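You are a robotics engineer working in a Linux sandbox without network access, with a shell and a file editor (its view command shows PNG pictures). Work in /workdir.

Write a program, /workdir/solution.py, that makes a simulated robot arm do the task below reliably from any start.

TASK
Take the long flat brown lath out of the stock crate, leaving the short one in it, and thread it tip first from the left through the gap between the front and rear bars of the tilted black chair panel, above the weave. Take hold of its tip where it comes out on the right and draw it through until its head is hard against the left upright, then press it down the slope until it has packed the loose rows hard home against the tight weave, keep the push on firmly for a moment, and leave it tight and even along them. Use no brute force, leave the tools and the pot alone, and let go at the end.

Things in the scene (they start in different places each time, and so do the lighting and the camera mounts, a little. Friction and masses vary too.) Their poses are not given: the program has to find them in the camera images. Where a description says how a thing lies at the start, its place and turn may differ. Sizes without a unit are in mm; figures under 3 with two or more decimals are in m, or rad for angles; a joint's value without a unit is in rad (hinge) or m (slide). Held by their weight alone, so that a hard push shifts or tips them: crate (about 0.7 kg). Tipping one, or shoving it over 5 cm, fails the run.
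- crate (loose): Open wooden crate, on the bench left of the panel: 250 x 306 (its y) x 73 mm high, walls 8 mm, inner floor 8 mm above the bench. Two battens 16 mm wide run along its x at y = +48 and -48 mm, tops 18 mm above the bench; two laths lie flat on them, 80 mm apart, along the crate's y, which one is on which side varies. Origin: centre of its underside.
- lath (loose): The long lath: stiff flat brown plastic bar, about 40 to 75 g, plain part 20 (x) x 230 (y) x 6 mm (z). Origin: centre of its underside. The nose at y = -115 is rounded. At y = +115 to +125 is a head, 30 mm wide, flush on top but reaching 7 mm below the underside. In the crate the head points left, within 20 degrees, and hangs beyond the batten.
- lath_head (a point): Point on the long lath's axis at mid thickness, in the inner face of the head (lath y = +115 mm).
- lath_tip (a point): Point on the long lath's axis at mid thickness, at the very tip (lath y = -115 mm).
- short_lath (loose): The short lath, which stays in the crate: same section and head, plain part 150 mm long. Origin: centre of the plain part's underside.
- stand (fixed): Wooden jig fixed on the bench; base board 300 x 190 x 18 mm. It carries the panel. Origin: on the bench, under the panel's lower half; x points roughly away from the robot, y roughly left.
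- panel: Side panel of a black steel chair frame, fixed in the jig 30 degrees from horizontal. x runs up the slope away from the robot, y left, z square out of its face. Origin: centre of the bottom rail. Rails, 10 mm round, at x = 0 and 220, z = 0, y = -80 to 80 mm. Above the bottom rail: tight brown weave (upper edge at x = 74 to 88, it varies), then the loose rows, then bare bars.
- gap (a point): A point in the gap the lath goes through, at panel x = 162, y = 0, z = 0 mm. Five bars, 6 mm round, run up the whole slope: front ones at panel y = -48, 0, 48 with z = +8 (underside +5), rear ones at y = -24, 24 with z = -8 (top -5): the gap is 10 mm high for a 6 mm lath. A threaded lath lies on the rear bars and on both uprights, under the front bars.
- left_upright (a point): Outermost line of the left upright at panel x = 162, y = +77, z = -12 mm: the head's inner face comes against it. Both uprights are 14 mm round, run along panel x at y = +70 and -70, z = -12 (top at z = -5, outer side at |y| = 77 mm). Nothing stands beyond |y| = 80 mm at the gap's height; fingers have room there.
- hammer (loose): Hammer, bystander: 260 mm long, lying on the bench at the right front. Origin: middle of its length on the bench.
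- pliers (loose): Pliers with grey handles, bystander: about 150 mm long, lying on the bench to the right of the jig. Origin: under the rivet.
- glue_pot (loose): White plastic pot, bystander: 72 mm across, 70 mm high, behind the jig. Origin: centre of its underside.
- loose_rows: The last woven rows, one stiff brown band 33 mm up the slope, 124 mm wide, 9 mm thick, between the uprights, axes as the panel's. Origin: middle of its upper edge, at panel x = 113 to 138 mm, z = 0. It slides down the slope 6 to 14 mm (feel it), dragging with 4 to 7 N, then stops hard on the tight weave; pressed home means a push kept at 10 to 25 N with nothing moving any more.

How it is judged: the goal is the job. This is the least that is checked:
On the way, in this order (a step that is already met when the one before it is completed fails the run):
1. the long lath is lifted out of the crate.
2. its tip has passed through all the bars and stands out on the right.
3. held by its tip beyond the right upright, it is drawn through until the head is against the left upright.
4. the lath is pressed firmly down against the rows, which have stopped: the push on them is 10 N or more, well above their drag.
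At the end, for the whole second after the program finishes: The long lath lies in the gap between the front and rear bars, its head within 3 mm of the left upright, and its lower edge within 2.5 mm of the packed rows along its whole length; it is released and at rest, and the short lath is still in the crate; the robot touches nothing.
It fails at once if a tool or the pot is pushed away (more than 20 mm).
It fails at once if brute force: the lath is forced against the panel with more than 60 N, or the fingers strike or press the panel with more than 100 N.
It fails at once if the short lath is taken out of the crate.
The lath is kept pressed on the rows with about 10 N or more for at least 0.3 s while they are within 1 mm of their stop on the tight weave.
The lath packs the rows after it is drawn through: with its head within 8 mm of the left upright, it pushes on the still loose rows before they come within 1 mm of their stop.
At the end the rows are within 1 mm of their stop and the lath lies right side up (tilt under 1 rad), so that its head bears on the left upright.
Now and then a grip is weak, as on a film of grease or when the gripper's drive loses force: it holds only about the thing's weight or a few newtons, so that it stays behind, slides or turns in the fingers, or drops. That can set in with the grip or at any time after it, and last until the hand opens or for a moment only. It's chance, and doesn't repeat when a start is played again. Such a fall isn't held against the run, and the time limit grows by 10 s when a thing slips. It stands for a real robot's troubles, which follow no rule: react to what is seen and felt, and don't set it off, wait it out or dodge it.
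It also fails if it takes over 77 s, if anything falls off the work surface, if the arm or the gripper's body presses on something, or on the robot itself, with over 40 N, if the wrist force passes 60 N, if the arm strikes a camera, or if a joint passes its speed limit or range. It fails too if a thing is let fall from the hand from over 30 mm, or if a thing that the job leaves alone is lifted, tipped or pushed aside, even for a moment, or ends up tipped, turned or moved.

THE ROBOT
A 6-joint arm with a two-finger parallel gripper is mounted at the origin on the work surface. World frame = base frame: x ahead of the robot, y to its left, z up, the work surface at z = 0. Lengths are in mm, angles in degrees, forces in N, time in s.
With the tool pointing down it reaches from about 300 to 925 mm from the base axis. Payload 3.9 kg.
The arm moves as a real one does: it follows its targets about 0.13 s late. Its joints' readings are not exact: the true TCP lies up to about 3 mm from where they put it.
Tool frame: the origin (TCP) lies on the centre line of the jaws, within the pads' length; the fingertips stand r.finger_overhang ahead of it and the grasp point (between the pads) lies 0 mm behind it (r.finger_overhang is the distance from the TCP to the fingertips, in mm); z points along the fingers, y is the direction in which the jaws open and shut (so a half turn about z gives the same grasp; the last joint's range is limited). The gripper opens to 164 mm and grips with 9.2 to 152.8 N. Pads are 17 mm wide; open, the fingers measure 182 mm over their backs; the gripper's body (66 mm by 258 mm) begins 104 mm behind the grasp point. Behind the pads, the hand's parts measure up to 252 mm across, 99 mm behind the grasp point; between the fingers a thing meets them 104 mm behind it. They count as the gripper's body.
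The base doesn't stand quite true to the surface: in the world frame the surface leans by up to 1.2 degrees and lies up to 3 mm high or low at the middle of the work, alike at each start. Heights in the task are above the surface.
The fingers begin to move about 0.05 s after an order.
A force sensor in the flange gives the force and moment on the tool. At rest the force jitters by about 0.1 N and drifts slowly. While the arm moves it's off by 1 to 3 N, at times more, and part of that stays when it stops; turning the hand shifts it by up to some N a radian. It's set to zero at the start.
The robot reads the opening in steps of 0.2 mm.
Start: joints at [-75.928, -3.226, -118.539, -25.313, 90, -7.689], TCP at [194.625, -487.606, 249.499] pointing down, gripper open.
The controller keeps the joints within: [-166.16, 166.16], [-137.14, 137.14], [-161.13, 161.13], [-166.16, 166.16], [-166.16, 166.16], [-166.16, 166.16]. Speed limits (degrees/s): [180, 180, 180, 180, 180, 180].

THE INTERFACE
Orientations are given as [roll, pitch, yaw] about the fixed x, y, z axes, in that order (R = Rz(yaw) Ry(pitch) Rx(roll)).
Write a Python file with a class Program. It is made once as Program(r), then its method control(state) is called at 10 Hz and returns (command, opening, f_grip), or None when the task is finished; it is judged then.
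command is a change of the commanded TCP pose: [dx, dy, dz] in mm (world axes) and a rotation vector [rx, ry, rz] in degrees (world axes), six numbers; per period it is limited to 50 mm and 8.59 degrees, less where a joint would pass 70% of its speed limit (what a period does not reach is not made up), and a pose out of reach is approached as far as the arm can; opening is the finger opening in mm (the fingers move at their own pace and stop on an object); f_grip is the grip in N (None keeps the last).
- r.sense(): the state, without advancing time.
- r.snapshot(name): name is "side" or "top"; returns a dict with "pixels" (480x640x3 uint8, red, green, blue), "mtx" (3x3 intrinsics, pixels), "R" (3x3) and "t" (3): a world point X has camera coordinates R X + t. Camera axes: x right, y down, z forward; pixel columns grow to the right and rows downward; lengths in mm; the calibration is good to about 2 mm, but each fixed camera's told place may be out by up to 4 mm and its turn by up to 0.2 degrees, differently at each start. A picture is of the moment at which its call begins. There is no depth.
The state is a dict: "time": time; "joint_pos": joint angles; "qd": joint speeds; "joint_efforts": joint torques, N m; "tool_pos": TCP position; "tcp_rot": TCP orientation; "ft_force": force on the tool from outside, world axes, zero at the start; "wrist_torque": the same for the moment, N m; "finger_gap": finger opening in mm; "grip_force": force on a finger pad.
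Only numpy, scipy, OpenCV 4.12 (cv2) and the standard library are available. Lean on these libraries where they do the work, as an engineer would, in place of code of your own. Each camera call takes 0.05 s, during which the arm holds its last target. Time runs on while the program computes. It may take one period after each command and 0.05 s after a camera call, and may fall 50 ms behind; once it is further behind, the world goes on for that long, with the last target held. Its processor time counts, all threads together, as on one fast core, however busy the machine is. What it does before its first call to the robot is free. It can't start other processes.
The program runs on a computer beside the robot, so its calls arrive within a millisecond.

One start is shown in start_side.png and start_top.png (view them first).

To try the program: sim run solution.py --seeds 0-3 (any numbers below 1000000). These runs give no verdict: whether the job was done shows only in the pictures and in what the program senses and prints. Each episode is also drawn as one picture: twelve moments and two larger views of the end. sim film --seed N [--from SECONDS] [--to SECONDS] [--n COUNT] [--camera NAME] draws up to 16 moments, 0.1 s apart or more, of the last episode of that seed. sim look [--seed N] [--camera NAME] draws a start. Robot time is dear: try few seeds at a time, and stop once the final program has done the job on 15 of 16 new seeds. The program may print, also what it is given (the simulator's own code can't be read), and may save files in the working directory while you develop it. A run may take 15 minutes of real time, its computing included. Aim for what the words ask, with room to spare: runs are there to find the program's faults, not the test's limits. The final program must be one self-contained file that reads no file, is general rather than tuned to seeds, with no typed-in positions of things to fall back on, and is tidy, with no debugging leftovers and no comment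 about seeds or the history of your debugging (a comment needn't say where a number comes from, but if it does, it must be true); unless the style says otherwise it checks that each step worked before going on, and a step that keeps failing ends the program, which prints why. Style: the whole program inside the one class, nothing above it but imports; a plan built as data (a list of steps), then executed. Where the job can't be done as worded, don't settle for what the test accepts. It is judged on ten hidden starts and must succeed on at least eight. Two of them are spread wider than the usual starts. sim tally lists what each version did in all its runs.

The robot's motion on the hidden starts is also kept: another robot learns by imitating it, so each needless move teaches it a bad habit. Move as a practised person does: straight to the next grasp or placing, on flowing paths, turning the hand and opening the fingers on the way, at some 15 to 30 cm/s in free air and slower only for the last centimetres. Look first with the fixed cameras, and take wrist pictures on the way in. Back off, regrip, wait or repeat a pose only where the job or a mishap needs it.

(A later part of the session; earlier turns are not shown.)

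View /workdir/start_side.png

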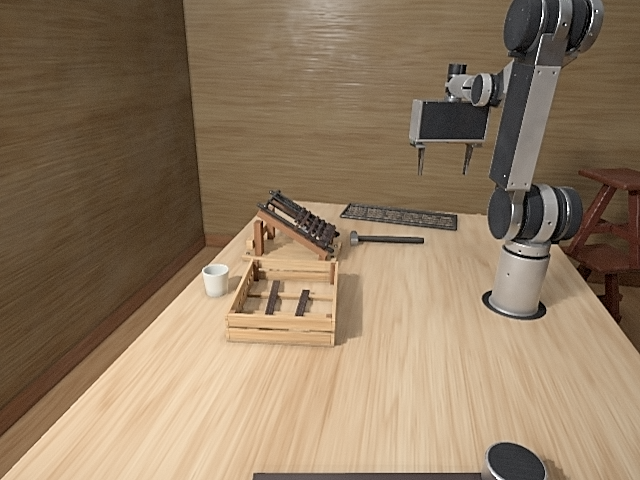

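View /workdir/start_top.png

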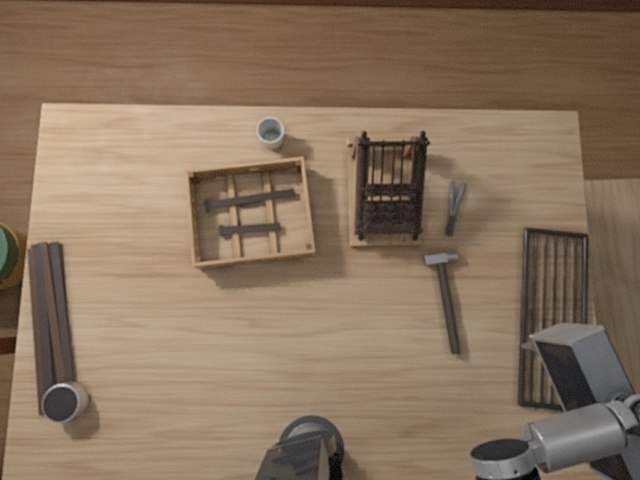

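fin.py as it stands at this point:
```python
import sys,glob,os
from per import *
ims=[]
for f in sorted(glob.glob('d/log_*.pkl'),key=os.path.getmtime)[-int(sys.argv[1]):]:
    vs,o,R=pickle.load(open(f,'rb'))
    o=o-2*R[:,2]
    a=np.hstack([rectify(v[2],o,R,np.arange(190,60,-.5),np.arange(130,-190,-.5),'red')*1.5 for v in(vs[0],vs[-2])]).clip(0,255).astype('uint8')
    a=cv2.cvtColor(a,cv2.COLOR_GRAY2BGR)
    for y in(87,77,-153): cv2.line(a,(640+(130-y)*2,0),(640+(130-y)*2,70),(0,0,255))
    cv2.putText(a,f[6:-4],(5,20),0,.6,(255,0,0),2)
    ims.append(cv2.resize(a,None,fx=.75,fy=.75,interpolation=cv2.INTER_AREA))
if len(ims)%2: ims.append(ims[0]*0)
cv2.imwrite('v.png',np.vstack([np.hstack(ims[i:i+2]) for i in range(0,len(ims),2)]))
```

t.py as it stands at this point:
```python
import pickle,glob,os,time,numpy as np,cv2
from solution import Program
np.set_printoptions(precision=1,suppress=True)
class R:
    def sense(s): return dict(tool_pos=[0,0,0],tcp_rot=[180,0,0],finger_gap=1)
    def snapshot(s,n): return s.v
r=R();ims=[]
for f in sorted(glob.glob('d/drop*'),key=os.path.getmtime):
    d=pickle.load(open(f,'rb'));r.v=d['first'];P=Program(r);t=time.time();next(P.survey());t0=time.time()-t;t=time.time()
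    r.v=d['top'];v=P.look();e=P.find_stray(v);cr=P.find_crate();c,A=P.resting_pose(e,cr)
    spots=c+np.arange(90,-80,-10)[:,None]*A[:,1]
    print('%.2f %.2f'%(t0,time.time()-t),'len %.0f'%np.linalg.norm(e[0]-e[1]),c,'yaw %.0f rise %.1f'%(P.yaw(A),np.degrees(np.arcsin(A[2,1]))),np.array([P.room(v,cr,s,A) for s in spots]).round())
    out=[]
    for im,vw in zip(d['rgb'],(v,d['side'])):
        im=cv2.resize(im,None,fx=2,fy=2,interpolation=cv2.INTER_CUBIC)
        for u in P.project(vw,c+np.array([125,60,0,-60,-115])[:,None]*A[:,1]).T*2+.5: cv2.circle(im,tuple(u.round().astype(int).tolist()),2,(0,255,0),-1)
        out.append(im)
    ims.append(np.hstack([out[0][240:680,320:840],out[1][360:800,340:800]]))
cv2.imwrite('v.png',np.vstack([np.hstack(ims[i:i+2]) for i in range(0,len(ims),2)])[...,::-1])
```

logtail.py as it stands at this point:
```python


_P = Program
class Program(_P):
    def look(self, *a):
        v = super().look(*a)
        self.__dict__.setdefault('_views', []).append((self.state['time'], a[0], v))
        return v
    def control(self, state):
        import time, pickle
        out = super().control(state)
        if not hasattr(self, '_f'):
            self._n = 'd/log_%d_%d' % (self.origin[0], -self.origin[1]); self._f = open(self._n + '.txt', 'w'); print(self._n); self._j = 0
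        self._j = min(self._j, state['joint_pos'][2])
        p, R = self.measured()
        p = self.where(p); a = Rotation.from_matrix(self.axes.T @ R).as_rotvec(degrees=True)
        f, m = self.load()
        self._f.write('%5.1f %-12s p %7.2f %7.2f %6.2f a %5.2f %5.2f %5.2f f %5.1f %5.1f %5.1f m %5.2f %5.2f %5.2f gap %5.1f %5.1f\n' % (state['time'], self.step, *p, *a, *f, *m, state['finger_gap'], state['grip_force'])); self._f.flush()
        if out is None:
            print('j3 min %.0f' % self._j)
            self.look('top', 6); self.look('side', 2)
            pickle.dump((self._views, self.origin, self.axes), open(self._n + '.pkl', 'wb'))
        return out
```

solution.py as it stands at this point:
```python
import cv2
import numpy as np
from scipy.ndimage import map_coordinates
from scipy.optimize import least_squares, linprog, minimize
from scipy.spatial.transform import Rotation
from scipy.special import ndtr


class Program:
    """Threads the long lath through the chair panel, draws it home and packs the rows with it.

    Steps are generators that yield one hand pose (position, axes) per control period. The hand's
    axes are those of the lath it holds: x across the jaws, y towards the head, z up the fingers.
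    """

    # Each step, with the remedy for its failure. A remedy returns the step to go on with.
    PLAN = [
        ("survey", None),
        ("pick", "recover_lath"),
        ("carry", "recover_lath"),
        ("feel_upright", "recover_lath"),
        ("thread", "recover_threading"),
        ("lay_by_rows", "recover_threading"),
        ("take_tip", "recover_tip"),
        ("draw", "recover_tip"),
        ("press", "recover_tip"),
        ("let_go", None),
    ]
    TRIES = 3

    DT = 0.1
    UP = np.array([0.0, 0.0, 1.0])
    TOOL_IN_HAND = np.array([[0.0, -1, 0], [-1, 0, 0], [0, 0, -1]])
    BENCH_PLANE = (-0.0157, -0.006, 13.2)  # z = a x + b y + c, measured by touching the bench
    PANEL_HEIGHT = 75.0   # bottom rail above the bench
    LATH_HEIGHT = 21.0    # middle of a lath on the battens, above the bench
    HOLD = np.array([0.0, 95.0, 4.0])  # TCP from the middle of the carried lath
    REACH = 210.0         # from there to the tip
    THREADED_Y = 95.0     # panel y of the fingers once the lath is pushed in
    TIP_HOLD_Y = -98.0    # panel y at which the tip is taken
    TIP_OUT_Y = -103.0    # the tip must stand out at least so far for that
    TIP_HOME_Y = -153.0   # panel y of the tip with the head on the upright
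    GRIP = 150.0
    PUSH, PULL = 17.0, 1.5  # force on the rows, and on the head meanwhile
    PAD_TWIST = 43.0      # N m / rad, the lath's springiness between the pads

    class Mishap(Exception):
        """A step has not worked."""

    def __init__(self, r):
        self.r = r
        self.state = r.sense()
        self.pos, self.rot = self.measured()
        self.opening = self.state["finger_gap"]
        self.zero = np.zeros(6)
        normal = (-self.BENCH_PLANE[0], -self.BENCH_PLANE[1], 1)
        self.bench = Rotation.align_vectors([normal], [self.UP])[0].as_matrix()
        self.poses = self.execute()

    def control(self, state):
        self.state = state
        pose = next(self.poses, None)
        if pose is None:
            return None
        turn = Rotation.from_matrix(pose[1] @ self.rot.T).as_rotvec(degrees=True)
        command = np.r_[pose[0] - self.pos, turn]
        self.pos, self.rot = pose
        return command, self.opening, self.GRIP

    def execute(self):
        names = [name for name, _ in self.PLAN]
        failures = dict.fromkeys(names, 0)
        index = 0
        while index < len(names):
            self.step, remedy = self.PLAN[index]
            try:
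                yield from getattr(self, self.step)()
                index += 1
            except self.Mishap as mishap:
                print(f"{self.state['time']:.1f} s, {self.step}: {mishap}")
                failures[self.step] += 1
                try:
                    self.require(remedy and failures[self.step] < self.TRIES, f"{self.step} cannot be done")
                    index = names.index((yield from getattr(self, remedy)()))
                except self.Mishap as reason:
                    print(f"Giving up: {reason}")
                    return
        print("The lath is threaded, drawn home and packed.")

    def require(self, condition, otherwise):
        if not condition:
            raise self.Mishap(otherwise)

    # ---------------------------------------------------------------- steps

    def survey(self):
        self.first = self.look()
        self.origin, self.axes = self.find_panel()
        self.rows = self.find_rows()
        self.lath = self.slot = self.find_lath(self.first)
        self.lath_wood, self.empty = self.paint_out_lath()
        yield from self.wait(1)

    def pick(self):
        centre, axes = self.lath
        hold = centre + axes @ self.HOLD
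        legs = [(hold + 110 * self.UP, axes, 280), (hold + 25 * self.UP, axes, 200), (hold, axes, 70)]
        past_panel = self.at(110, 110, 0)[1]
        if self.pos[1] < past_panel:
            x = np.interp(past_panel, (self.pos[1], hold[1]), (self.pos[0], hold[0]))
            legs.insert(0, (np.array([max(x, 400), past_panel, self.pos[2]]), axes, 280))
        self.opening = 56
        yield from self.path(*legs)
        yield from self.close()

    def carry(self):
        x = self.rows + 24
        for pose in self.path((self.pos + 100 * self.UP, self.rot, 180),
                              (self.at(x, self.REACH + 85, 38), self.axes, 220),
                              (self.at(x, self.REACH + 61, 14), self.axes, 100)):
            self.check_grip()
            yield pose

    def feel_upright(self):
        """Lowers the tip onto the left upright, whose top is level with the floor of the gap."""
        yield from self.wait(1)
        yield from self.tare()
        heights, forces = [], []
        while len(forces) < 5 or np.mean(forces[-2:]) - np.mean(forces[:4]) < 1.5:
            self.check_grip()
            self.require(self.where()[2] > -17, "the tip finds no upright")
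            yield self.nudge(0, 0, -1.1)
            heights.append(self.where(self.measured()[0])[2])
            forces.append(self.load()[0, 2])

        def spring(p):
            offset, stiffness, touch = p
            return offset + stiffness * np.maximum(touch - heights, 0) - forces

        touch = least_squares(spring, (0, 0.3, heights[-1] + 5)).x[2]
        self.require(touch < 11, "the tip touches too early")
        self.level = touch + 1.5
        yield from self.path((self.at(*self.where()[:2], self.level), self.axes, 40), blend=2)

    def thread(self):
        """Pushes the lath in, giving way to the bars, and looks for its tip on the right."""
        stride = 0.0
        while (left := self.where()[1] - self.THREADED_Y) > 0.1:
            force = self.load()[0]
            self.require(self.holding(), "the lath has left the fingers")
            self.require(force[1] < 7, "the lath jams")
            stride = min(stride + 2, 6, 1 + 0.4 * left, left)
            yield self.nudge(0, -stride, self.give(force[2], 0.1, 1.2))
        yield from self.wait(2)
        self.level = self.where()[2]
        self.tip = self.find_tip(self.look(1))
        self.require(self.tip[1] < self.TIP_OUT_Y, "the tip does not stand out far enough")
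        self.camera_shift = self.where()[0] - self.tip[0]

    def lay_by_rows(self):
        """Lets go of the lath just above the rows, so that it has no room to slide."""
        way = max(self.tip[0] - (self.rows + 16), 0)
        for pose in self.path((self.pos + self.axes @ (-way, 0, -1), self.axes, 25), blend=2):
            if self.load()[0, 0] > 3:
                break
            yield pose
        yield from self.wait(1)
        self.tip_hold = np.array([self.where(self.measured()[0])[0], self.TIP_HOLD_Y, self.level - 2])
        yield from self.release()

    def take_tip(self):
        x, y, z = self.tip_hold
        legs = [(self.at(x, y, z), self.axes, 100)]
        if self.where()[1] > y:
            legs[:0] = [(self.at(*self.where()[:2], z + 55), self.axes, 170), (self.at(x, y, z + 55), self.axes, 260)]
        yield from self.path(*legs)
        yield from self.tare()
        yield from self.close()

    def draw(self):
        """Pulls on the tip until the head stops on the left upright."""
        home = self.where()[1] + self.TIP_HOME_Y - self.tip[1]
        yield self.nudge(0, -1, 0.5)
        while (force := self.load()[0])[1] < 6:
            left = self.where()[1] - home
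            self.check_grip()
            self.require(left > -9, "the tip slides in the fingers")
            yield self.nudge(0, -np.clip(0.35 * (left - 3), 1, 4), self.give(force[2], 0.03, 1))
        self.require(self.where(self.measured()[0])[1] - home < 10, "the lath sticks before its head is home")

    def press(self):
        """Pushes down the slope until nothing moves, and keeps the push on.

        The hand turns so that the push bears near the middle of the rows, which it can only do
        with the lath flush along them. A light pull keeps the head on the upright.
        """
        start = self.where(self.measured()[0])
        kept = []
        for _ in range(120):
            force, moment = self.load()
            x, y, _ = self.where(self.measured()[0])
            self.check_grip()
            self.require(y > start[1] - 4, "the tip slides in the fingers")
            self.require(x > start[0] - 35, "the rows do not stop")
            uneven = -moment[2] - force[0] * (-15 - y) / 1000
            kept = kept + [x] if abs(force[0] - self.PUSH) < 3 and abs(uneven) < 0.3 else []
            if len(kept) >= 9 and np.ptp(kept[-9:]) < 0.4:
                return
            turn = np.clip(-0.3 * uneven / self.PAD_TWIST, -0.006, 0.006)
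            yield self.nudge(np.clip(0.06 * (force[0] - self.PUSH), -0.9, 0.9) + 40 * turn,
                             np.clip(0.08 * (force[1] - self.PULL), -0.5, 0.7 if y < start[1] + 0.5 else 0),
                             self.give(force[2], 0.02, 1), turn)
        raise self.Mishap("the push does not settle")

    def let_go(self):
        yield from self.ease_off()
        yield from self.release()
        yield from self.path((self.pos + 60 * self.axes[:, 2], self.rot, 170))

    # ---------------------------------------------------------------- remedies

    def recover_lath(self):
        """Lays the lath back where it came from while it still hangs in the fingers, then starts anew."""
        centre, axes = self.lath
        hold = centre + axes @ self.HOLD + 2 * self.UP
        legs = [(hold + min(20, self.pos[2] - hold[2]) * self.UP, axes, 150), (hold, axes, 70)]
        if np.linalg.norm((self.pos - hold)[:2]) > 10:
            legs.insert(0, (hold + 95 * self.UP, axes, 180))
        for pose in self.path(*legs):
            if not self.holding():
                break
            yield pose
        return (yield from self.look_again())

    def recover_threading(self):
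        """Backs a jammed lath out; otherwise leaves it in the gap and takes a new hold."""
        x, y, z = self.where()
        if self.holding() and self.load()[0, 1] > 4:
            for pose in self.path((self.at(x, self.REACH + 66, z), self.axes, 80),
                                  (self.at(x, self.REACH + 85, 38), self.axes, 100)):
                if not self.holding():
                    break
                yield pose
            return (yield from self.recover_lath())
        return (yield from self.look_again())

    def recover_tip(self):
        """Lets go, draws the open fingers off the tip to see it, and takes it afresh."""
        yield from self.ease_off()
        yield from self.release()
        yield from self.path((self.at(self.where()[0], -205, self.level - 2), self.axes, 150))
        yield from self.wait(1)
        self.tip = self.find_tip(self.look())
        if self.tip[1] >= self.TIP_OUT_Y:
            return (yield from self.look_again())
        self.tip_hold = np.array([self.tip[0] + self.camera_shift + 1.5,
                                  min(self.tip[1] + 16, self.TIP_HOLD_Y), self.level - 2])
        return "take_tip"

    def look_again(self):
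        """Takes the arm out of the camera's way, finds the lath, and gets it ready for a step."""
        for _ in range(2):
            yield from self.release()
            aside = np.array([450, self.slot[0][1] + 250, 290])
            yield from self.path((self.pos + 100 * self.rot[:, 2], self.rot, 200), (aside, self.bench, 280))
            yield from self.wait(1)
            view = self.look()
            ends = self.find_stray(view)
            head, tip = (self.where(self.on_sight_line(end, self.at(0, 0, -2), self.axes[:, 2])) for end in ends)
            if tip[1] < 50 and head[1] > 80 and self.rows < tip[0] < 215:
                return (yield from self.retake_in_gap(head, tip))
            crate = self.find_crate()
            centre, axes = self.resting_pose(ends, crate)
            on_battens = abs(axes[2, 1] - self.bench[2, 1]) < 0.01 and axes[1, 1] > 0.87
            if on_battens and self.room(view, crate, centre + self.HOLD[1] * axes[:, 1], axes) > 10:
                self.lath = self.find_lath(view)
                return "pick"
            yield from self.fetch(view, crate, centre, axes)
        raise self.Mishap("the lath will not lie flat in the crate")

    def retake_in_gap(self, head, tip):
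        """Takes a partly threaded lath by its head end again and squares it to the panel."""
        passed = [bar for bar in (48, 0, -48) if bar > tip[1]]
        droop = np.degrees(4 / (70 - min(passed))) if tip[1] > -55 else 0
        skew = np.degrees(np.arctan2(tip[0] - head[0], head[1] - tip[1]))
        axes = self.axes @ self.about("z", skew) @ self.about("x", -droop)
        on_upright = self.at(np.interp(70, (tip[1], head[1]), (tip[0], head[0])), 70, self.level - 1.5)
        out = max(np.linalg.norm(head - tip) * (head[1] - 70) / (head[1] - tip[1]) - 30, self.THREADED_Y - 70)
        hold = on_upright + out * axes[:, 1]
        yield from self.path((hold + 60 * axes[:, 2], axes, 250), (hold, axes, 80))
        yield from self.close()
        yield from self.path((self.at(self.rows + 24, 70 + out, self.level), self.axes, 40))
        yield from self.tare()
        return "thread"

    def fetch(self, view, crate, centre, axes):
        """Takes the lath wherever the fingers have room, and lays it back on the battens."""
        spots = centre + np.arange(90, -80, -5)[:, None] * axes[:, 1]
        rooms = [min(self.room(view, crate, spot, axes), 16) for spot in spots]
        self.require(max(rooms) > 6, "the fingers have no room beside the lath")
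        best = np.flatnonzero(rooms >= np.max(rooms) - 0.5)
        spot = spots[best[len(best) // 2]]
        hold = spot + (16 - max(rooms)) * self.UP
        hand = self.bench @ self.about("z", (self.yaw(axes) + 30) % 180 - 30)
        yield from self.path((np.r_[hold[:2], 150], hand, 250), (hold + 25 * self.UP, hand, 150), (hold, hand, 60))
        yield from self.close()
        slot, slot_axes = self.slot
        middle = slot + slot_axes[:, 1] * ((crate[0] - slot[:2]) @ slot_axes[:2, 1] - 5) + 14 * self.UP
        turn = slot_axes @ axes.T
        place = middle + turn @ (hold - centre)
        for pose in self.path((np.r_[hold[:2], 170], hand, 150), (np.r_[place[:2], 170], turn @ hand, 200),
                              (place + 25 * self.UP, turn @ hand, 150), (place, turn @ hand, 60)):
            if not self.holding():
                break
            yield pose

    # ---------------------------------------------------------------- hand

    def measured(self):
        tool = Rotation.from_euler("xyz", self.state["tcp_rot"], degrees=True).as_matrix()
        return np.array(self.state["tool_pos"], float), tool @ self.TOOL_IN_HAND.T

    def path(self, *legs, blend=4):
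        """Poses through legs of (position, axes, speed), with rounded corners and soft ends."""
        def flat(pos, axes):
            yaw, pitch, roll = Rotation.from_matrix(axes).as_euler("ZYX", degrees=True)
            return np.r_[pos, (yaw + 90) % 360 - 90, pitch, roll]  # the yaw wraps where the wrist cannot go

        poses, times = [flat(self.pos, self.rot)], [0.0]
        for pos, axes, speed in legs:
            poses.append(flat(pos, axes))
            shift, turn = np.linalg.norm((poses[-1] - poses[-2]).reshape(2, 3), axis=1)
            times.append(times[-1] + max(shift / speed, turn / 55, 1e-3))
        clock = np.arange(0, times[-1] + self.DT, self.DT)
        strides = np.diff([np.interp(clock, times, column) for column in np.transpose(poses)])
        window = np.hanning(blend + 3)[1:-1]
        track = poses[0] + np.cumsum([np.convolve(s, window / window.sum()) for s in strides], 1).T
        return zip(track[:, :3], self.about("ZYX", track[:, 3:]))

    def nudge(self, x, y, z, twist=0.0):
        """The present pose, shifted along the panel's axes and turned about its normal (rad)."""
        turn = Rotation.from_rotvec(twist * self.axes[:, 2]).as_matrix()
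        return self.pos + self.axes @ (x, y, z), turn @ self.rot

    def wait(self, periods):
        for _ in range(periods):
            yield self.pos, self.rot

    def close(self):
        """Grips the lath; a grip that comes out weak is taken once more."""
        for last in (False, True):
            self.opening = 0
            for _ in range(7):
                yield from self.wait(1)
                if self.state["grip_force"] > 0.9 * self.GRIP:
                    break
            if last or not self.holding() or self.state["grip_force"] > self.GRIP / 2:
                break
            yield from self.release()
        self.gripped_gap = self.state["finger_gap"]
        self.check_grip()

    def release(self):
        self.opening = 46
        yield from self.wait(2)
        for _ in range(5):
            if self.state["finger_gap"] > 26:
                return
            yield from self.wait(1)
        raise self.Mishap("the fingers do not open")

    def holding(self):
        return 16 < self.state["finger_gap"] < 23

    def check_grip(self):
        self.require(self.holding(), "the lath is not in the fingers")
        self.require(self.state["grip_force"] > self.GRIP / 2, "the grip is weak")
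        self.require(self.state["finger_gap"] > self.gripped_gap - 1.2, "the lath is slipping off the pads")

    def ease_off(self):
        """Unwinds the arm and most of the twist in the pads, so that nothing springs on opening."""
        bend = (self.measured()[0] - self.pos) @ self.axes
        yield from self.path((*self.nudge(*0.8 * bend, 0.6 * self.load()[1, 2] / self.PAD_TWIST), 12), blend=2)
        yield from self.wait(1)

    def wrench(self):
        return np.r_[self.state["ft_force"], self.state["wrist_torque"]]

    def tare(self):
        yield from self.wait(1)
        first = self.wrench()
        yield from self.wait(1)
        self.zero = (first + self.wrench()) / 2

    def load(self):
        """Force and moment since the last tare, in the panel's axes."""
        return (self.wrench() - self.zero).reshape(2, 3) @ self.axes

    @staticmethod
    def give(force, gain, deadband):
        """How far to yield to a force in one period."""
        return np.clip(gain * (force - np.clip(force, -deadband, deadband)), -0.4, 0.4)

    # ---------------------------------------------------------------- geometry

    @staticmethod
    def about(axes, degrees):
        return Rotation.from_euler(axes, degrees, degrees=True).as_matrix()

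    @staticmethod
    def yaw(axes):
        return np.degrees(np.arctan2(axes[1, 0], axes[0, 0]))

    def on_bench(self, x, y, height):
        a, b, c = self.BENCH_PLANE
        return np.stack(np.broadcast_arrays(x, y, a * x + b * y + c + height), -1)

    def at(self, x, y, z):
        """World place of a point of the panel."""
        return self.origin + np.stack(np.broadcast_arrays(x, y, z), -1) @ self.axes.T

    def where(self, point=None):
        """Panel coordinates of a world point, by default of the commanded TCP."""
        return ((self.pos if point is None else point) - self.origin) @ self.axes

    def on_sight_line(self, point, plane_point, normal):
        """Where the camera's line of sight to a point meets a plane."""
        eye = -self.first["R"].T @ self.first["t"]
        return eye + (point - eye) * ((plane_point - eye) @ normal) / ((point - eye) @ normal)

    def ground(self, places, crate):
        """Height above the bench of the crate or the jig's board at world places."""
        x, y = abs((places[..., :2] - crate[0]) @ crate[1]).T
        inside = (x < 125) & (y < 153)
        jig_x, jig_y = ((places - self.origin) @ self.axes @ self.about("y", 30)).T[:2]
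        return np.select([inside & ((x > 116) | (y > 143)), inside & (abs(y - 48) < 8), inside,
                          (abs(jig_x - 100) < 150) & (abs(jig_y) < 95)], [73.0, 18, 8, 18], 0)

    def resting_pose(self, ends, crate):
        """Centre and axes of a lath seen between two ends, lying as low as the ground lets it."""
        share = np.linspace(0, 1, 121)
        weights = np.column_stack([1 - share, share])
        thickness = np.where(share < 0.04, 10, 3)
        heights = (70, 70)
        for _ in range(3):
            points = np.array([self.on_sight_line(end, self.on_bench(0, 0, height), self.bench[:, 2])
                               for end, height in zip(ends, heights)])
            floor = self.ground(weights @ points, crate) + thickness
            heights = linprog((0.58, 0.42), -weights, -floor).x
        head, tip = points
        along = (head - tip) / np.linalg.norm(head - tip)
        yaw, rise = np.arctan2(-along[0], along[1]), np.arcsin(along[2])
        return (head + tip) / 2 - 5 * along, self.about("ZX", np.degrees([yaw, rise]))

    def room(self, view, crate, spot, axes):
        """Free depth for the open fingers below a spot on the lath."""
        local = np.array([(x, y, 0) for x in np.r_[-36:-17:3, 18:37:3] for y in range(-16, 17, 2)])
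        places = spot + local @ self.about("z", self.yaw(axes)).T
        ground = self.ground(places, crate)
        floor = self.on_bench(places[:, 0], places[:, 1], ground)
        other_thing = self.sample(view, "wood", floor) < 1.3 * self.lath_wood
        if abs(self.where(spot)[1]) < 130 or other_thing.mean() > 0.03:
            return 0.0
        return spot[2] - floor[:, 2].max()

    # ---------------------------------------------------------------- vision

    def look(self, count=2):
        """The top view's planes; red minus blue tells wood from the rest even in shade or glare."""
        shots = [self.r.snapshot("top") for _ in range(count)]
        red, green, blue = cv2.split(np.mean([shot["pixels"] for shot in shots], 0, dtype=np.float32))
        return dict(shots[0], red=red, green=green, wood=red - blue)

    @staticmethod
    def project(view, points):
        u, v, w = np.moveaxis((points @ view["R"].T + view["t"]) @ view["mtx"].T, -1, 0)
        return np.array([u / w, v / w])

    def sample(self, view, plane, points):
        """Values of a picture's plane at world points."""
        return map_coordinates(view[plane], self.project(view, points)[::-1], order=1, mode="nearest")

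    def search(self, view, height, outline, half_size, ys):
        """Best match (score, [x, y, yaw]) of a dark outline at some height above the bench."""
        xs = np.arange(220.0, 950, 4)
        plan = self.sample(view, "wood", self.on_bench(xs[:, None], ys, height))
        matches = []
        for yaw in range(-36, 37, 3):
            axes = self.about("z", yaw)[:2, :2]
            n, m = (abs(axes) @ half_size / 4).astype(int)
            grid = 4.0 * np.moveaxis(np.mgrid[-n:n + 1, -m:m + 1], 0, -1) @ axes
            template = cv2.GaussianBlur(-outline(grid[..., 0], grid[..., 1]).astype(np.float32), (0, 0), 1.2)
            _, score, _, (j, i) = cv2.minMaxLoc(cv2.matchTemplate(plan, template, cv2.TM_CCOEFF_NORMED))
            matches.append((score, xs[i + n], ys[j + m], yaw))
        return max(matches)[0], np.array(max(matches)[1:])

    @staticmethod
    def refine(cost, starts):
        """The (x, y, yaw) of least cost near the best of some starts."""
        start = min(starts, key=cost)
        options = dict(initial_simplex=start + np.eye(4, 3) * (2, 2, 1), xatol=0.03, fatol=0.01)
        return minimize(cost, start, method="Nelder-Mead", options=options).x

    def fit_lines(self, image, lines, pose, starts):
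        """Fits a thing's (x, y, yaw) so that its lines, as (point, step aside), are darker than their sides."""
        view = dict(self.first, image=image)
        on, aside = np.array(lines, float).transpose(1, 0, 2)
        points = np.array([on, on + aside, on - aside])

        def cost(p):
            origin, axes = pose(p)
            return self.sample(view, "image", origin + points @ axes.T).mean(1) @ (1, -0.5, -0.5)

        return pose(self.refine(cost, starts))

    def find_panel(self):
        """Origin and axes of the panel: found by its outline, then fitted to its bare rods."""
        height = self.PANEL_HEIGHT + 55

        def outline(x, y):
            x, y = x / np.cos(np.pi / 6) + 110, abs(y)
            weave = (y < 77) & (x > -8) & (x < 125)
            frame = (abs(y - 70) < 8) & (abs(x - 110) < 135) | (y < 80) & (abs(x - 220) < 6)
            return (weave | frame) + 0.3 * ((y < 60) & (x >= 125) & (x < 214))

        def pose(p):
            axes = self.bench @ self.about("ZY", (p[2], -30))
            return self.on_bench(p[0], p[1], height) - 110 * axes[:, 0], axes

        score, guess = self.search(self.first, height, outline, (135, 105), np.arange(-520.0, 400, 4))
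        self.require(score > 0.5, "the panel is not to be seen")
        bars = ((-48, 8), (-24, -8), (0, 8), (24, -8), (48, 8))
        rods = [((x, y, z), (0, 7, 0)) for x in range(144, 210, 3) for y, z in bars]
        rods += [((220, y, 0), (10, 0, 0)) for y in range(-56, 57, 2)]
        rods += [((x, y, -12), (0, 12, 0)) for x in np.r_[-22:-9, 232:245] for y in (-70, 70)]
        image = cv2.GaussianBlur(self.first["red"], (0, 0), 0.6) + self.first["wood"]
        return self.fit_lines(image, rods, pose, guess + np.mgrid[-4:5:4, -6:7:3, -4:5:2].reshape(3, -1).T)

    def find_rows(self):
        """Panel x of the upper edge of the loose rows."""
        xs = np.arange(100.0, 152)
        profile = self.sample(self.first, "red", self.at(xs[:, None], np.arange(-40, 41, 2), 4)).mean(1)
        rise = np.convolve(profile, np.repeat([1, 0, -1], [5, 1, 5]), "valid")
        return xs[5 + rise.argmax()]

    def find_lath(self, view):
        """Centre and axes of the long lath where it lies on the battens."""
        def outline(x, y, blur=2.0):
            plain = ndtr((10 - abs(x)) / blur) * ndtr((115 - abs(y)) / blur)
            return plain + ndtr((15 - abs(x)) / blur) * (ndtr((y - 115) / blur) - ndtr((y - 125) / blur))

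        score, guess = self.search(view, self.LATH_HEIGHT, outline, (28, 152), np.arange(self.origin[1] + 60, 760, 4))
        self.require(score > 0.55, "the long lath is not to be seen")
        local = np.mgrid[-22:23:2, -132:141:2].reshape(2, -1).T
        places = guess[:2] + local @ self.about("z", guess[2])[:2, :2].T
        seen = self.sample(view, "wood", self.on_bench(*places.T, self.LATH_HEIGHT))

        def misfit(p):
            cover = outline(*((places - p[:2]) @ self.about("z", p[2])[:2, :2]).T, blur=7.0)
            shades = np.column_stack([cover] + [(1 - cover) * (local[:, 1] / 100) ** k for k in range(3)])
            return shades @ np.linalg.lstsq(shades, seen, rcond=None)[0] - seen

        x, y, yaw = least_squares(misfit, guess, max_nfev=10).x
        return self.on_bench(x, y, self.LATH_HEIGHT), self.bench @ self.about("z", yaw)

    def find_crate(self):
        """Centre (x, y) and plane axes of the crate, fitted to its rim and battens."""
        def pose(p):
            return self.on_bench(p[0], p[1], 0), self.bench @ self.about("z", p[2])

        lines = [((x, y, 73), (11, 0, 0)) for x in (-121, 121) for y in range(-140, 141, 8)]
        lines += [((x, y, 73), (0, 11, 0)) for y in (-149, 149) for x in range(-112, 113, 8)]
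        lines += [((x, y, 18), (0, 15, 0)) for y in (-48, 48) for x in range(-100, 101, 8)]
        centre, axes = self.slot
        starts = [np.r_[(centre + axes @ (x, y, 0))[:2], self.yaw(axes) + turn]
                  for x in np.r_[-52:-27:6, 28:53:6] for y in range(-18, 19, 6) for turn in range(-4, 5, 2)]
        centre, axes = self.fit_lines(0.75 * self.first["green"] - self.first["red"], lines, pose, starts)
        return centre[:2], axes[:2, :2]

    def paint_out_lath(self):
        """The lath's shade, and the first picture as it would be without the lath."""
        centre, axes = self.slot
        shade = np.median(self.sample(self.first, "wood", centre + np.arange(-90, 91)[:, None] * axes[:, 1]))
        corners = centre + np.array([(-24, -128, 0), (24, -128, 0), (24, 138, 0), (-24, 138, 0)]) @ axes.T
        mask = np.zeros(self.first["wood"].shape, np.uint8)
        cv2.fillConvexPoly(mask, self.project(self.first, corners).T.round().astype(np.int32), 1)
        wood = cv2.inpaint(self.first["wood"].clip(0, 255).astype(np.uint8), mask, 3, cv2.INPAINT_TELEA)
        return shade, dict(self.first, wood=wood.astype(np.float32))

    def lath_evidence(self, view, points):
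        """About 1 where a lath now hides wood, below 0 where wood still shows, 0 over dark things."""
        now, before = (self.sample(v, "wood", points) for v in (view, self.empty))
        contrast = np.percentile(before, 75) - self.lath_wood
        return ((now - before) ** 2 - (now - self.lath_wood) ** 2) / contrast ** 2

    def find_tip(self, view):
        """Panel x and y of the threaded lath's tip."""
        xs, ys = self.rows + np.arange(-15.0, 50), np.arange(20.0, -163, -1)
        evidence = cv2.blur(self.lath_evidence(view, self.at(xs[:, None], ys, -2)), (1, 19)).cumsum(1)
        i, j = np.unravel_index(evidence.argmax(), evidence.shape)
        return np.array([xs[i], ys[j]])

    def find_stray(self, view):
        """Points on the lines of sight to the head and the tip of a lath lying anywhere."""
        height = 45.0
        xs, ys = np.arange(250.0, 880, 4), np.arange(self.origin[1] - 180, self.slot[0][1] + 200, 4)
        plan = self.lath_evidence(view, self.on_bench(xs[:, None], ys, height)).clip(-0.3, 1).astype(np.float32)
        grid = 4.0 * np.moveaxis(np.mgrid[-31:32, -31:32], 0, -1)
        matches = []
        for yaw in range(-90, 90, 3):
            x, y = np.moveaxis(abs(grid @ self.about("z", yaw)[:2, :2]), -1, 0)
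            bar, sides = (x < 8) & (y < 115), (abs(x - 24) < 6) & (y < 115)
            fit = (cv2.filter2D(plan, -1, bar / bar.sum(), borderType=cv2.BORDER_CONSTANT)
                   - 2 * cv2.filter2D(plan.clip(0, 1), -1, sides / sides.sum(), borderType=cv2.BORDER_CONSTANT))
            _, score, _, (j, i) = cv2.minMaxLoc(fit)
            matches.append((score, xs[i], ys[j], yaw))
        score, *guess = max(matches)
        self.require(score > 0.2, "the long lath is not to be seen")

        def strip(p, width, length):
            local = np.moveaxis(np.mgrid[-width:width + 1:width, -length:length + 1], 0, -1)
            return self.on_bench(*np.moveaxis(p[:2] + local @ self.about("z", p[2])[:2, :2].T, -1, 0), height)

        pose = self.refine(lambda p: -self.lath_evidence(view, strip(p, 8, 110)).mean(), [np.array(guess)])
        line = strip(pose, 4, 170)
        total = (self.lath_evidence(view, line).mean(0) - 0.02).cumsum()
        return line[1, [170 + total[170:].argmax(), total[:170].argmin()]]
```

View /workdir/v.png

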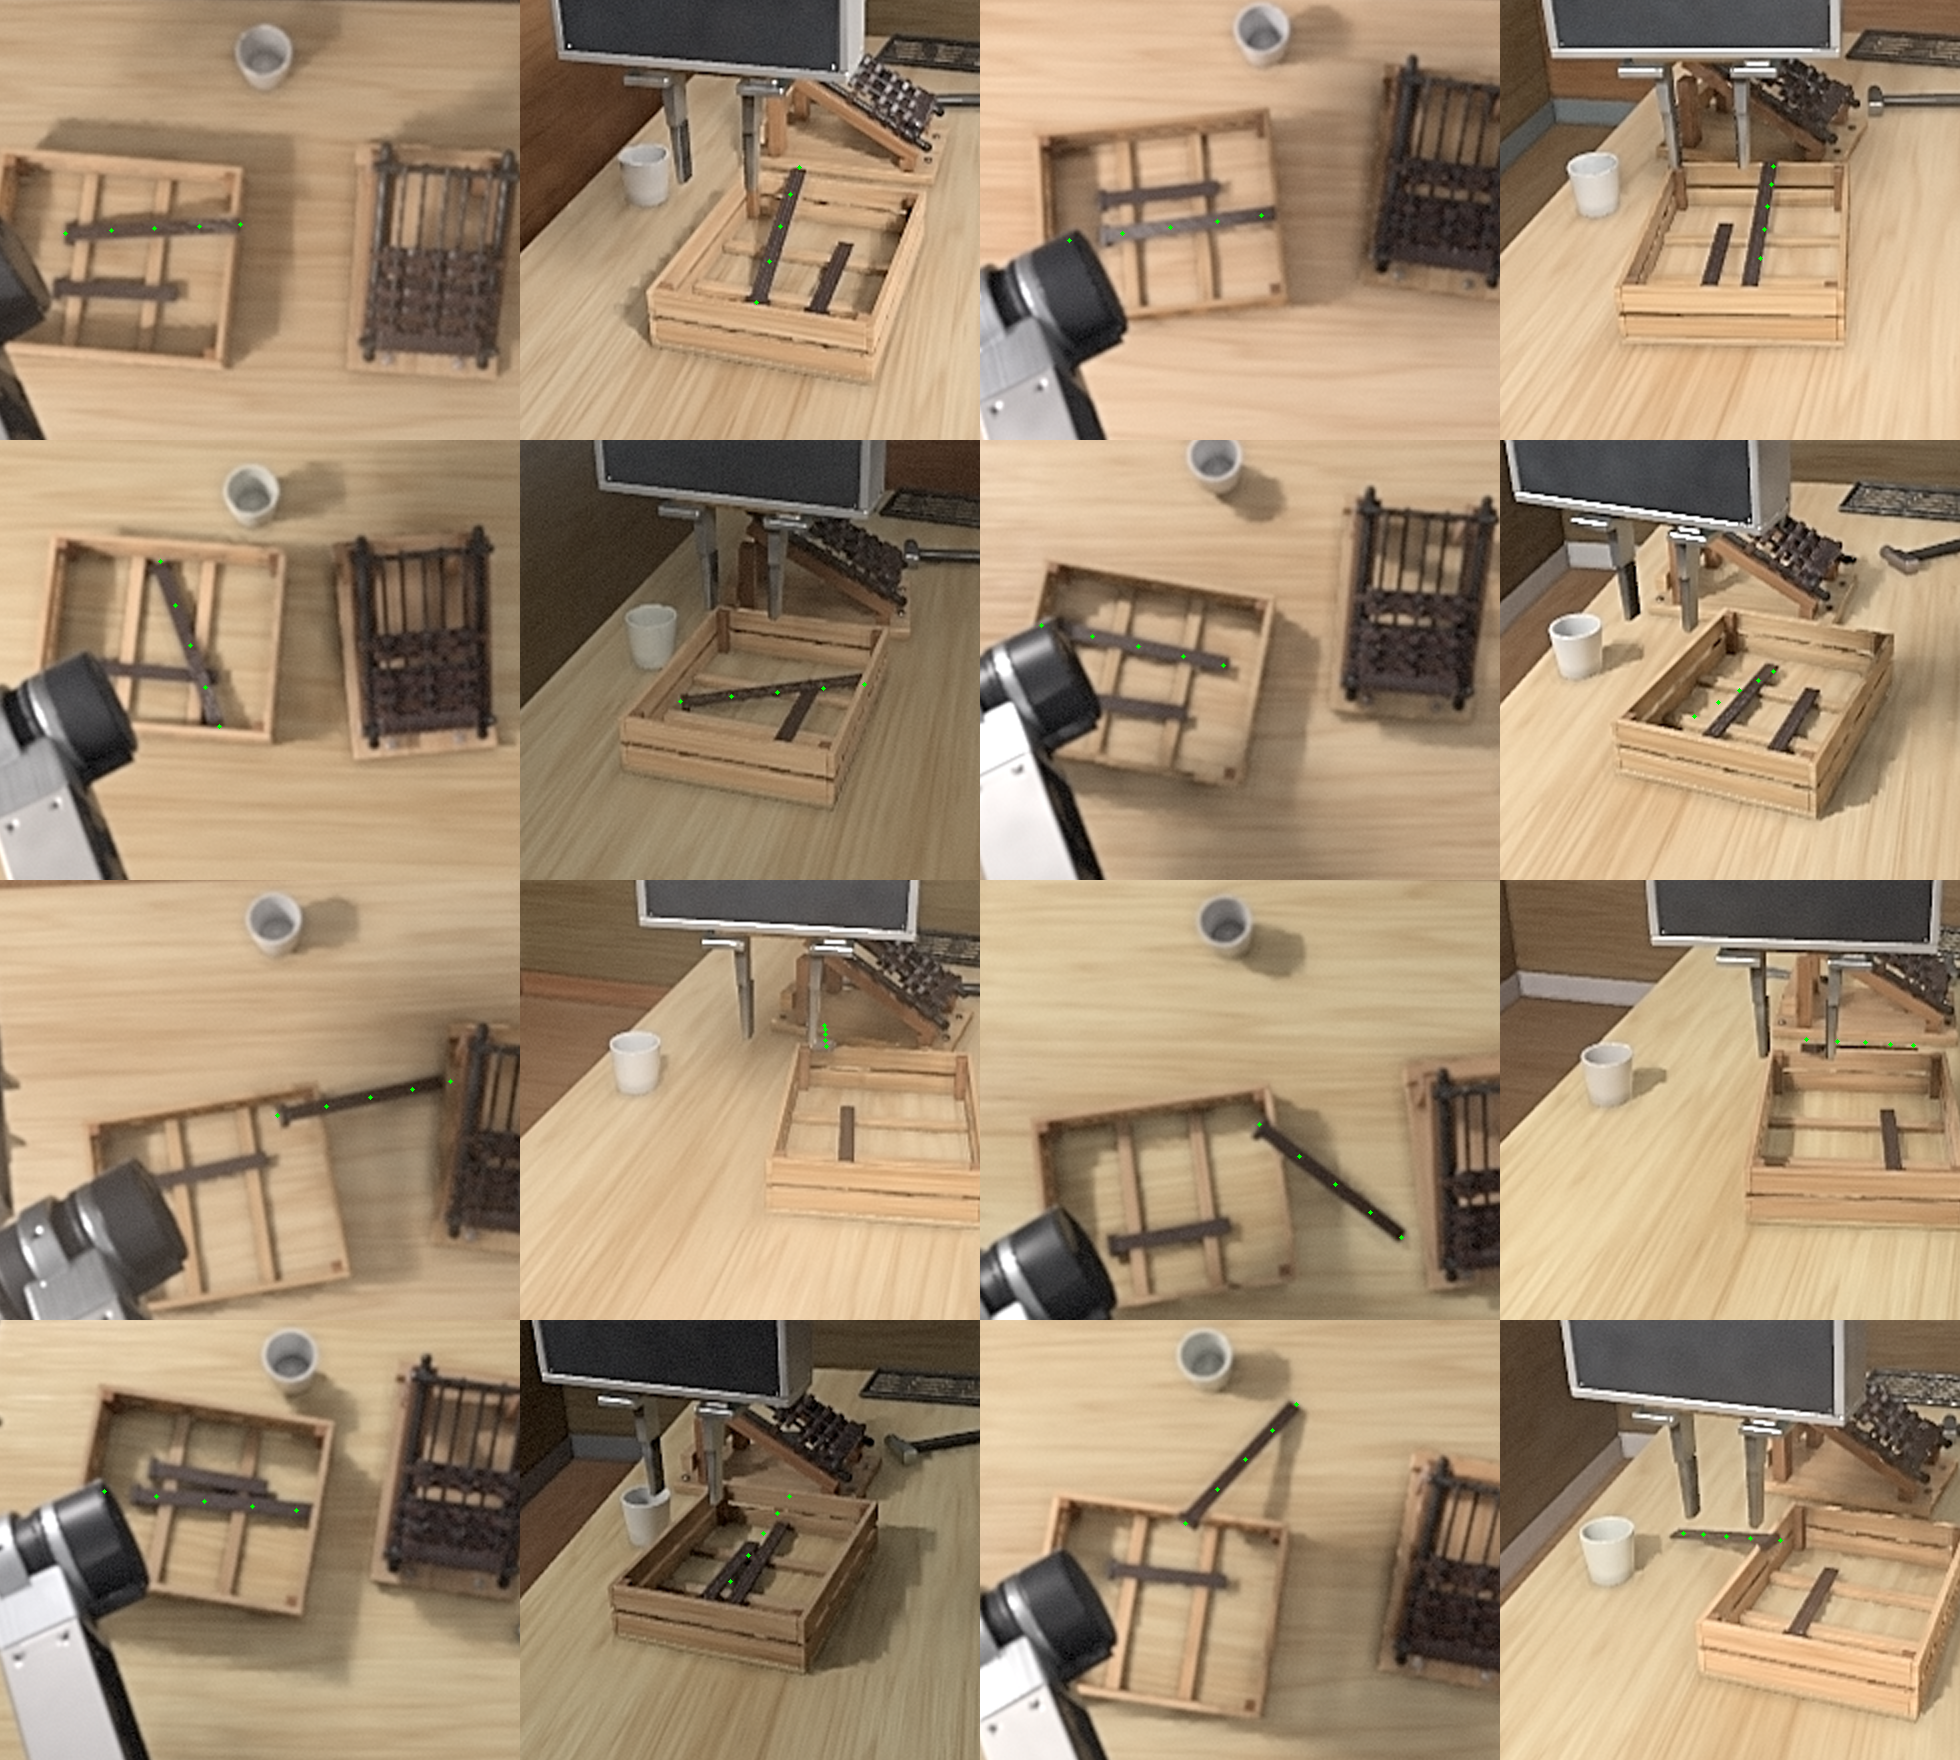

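```bash
cd /workdir; python3 - <<'E'
s=open('solution.py').read()
def rep(a,b,n=1):
    global s
    assert s.count(a)==n,(a,s.count(a)); s=s.replace(a,b)
rep("share = np.linspace(0, 1, 121)","share = np.linspace(0.02, 0.98, 116)")
rep('''        rooms = [min(self.room(view, crate, spot, axes), 16) for spot in spots]
        self.require(max(rooms) > 6, "the fingers have no room beside the lath")
        best = np.flatnonzero(rooms >= np.max(rooms) - 0.5)
        spot = spots[best[len(best) // 2]]
        hold = spot + (16 - max(rooms)) * self.UP
''','''        rooms = np.array([self.room(view, crate, spot, axes) for spot in spots])
        best = np.where(rooms < 20, 20 - rooms, 0.1 * (rooms - 20)).argmin()  # low, where its height is surest
        self.require(rooms[best] > 6, "the fingers have no room beside the lath")
        depth = min(rooms[best] - 5, 16)
        hold = spots[best] + (self.r.finger_overhang - depth) * self.UP
''')
rep("- 5) + 14 * self.UP","- 5) + (depth + 4) * self.UP")
rep('''        self.gripped_gap = self.state["finger_gap"]
        self.check_grip()
''','''        self.gripped_gap = self.state["finger_gap"]
''')
rep('''        yield from self.path(*legs)
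        yield from self.close()
''','''        yield from self.path(*legs)
        yield from self.close()
        self.check_grip()
''')
rep('''        yield from self.tare()
        yield from self.close()
''','''        yield from self.tare()
        yield from self.close()
        self.check_grip()
''')
rep("for _ in range(2):\n            yield from self.release()","for _ in range(self.TRIES):\n            yield from self.release()")
open('solution.py','w').write(s)
E
cat > logtail.py <<'E'


_P = Program
class Program(_P):
    def look(self, *a):
        v = super().look(*a)
        self.__dict__.setdefault('_views', []).append((self.state['time'], 'top', v))
        return v
    def resting_pose(self, *a):
        c, A = super().resting_pose(*a); print('  rest', c.round(), 'yaw %.0f rise %.1f' % (self.yaw(A), np.degrees(np.arcsin(A[2, 1])))); return c, A
    def retake_in_gap(self, h, t):
        print('  in gap', h.round(), t.round()); return super().retake_in_gap(h, t)
    def find_tip(self, v):
        t = super().find_tip(v); print('  tip', t, 'hand', self.where().round(1), 'rows', self.rows); return t
    def control(self, state):
        import time, pickle
        if not hasattr(self, '_m'):
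            self._m = open('mode.txt').read().split(); self._c = 0; self._on = False; self._ps = None; self._j = (0, '')
        if self._on and 'silent' in self._m: state = dict(state, grip_force=150.)
        out = super().control(state)
        if self._m and self.step == self._m[0]:
            self._c += 1
            if self._c == int(self._m[1]): self._on = True; print('  inject at %.1f' % state['time'])
        if self._on and self.opening > 40: self._on = False
        if self._on and out: out = (out[0], float(self._m[2]), out[2])
        if not hasattr(self, '_f'):
            self._n = 'd/log_%d_%d' % (self.origin[0], -self.origin[1]); self._f = open(self._n + '.txt', 'w'); print(self._n)
        self._j = min(self._j, (round(state['joint_pos'][2]), self.step))
        p, R = self.measured()
        p = self.where(p); a = Rotation.from_matrix(self.axes.T @ R).as_rotvec(degrees=True)
        f, m = self.load()
        self._f.write('%5.1f %-12s p %7.2f %7.2f %6.2f a %5.2f %5.2f %5.2f f %5.1f %5.1f %5.1f m %5.2f %5.2f %5.2f gap %5.1f %5.1f\n' % (state['time'], self.step, *p, *a, *f, *m, state['finger_gap'], state['grip_force'])); self._f.flush()
        if out is None:
            print('j3 min', self._j)
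            self.look(6); self.look(1)
            pickle.dump((self._views, self.origin, self.axes), open(self._n + '.pkl', 'wb'))
        return out
E
cat > go.sh <<'E'
cat solution.py logtail.py > dev.py; echo "$2" > mode.txt; echo "== $2"; sim run dev.py --seeds $1 | grep -v -e printed: -e ' run$' | sed 's/(forces smoothed.*limit)//'
E
sh go.sh 13 "carry 16 19.9"; sh go.sh 14 "carry 12 19.9 silent"; sh go.sh 15 "thread 10 19.9"; sh go.sh 16 "thread 17 30"; sh go.sh 17 "draw 5 19.9 silent";  sh go.sh 18 "press 22 19.9"; python3 fin.py 6
```

View /workdir/v.png

```text
== carry 16 19.9
seed 13: ran (34.22 s, 0.22 s of it while the program computed)
  peaks : {'wrist_N': 15.49, 'joint_speed': 0.33}
    d/log_467_185
      inject at 6.4
    6.5 s, carry: the grip is weak
      rest [458. 199.  26.] yaw -9 rise -0.5
      tip [ 149. -119.] hand [150.   95.    7.3] rows 126.0
    The lath is threaded, drawn home and packed.
    j3 min (-143, 'take_tip')
seed 13 drawn, picture: /workdir/pics/film_42_13.png
== carry 12 19.9 silent
seed 14: ran (40.27 s, 0.27 s of it while the program computed)
  peaks : {'wrist_N': 19.17, 'joint_speed': 0.39}
    d/log_413_80
      inject at 6.4
    10.8 s, feel_upright: the tip finds no upright
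      rest [433. 326.  25.] yaw 3 rise -0.3
      tip [ 160. -112.] hand [158.   95.    3.8] rows 134.0
    The lath is threaded, drawn home and packed.
    j3 min (-155, 'take_tip')
seed 14 drawn, picture: /workdir/pics/film_43_14.png
== thread 10 19.9
seed 15: ran (24.8 s)
  peaks : {'wrist_N': 16.24, 'joint_speed': 0.32}
    d/log_410_154
      inject at 10.5
      tip [ 147. -114.] hand [146.   95.    4.5] rows 122.0
    The lath is threaded, drawn home and packed.
    j3 min (-153, 'take_tip')
seed 15 drawn, picture: /workdir/pics/film_44_15.png
== thread 17 30
seed 16: ran (33.65 s, 0.15 s of it while the program computed)
  peaks : {'wrist_N': 18.66, 'joint_speed': 0.39}
    d/log_399_227
      inject at 11.4
    11.6 s, thread: the lath has left the fingers
      in gap [136. 208.  -2.] [150. -29.  -2.]
      tip [ 142. -113.] hand [144.   95.    5.3] rows 120.0
    The lath is threaded, drawn home and packed.
    j3 min (-155, 'thread')
seed 16 drawn, picture: /workdir/pics/film_45_16.png
== draw 5 19.9 silent
seed 17: ran (30.0 s)
  peaks : {'wrist_N': 20.09, 'joint_speed': 0.3}
    d/log_484_100
      tip [ 142. -115.] hand [143.   95.    1.4] rows 119.0
      inject at 17.8
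    The lath is threaded, drawn home and packed.
    j3 min (-144, 'take_tip')
seed 17 drawn, picture: /workdir/pics/film_46_17.png
== press 22 19.9
seed 18: ran (30.9 s)
  peaks : {'wrist_N': 19.22, 'joint_speed': 0.32}
    d/log_443_105
      tip [ 154. -110.] hand [152.   95.    1.4] rows 128.0
      inject at 20.6
    20.6 s, press: the grip is weak
      tip [ 128. -150.] hand [ 129.3 -205.    -0.6] rows 128.0
    The lath is threaded, drawn home and packed.
    j3 min (-148, 'take_tip')
seed 18 drawn, picture: /workdir/pics/film_47_18.png
```

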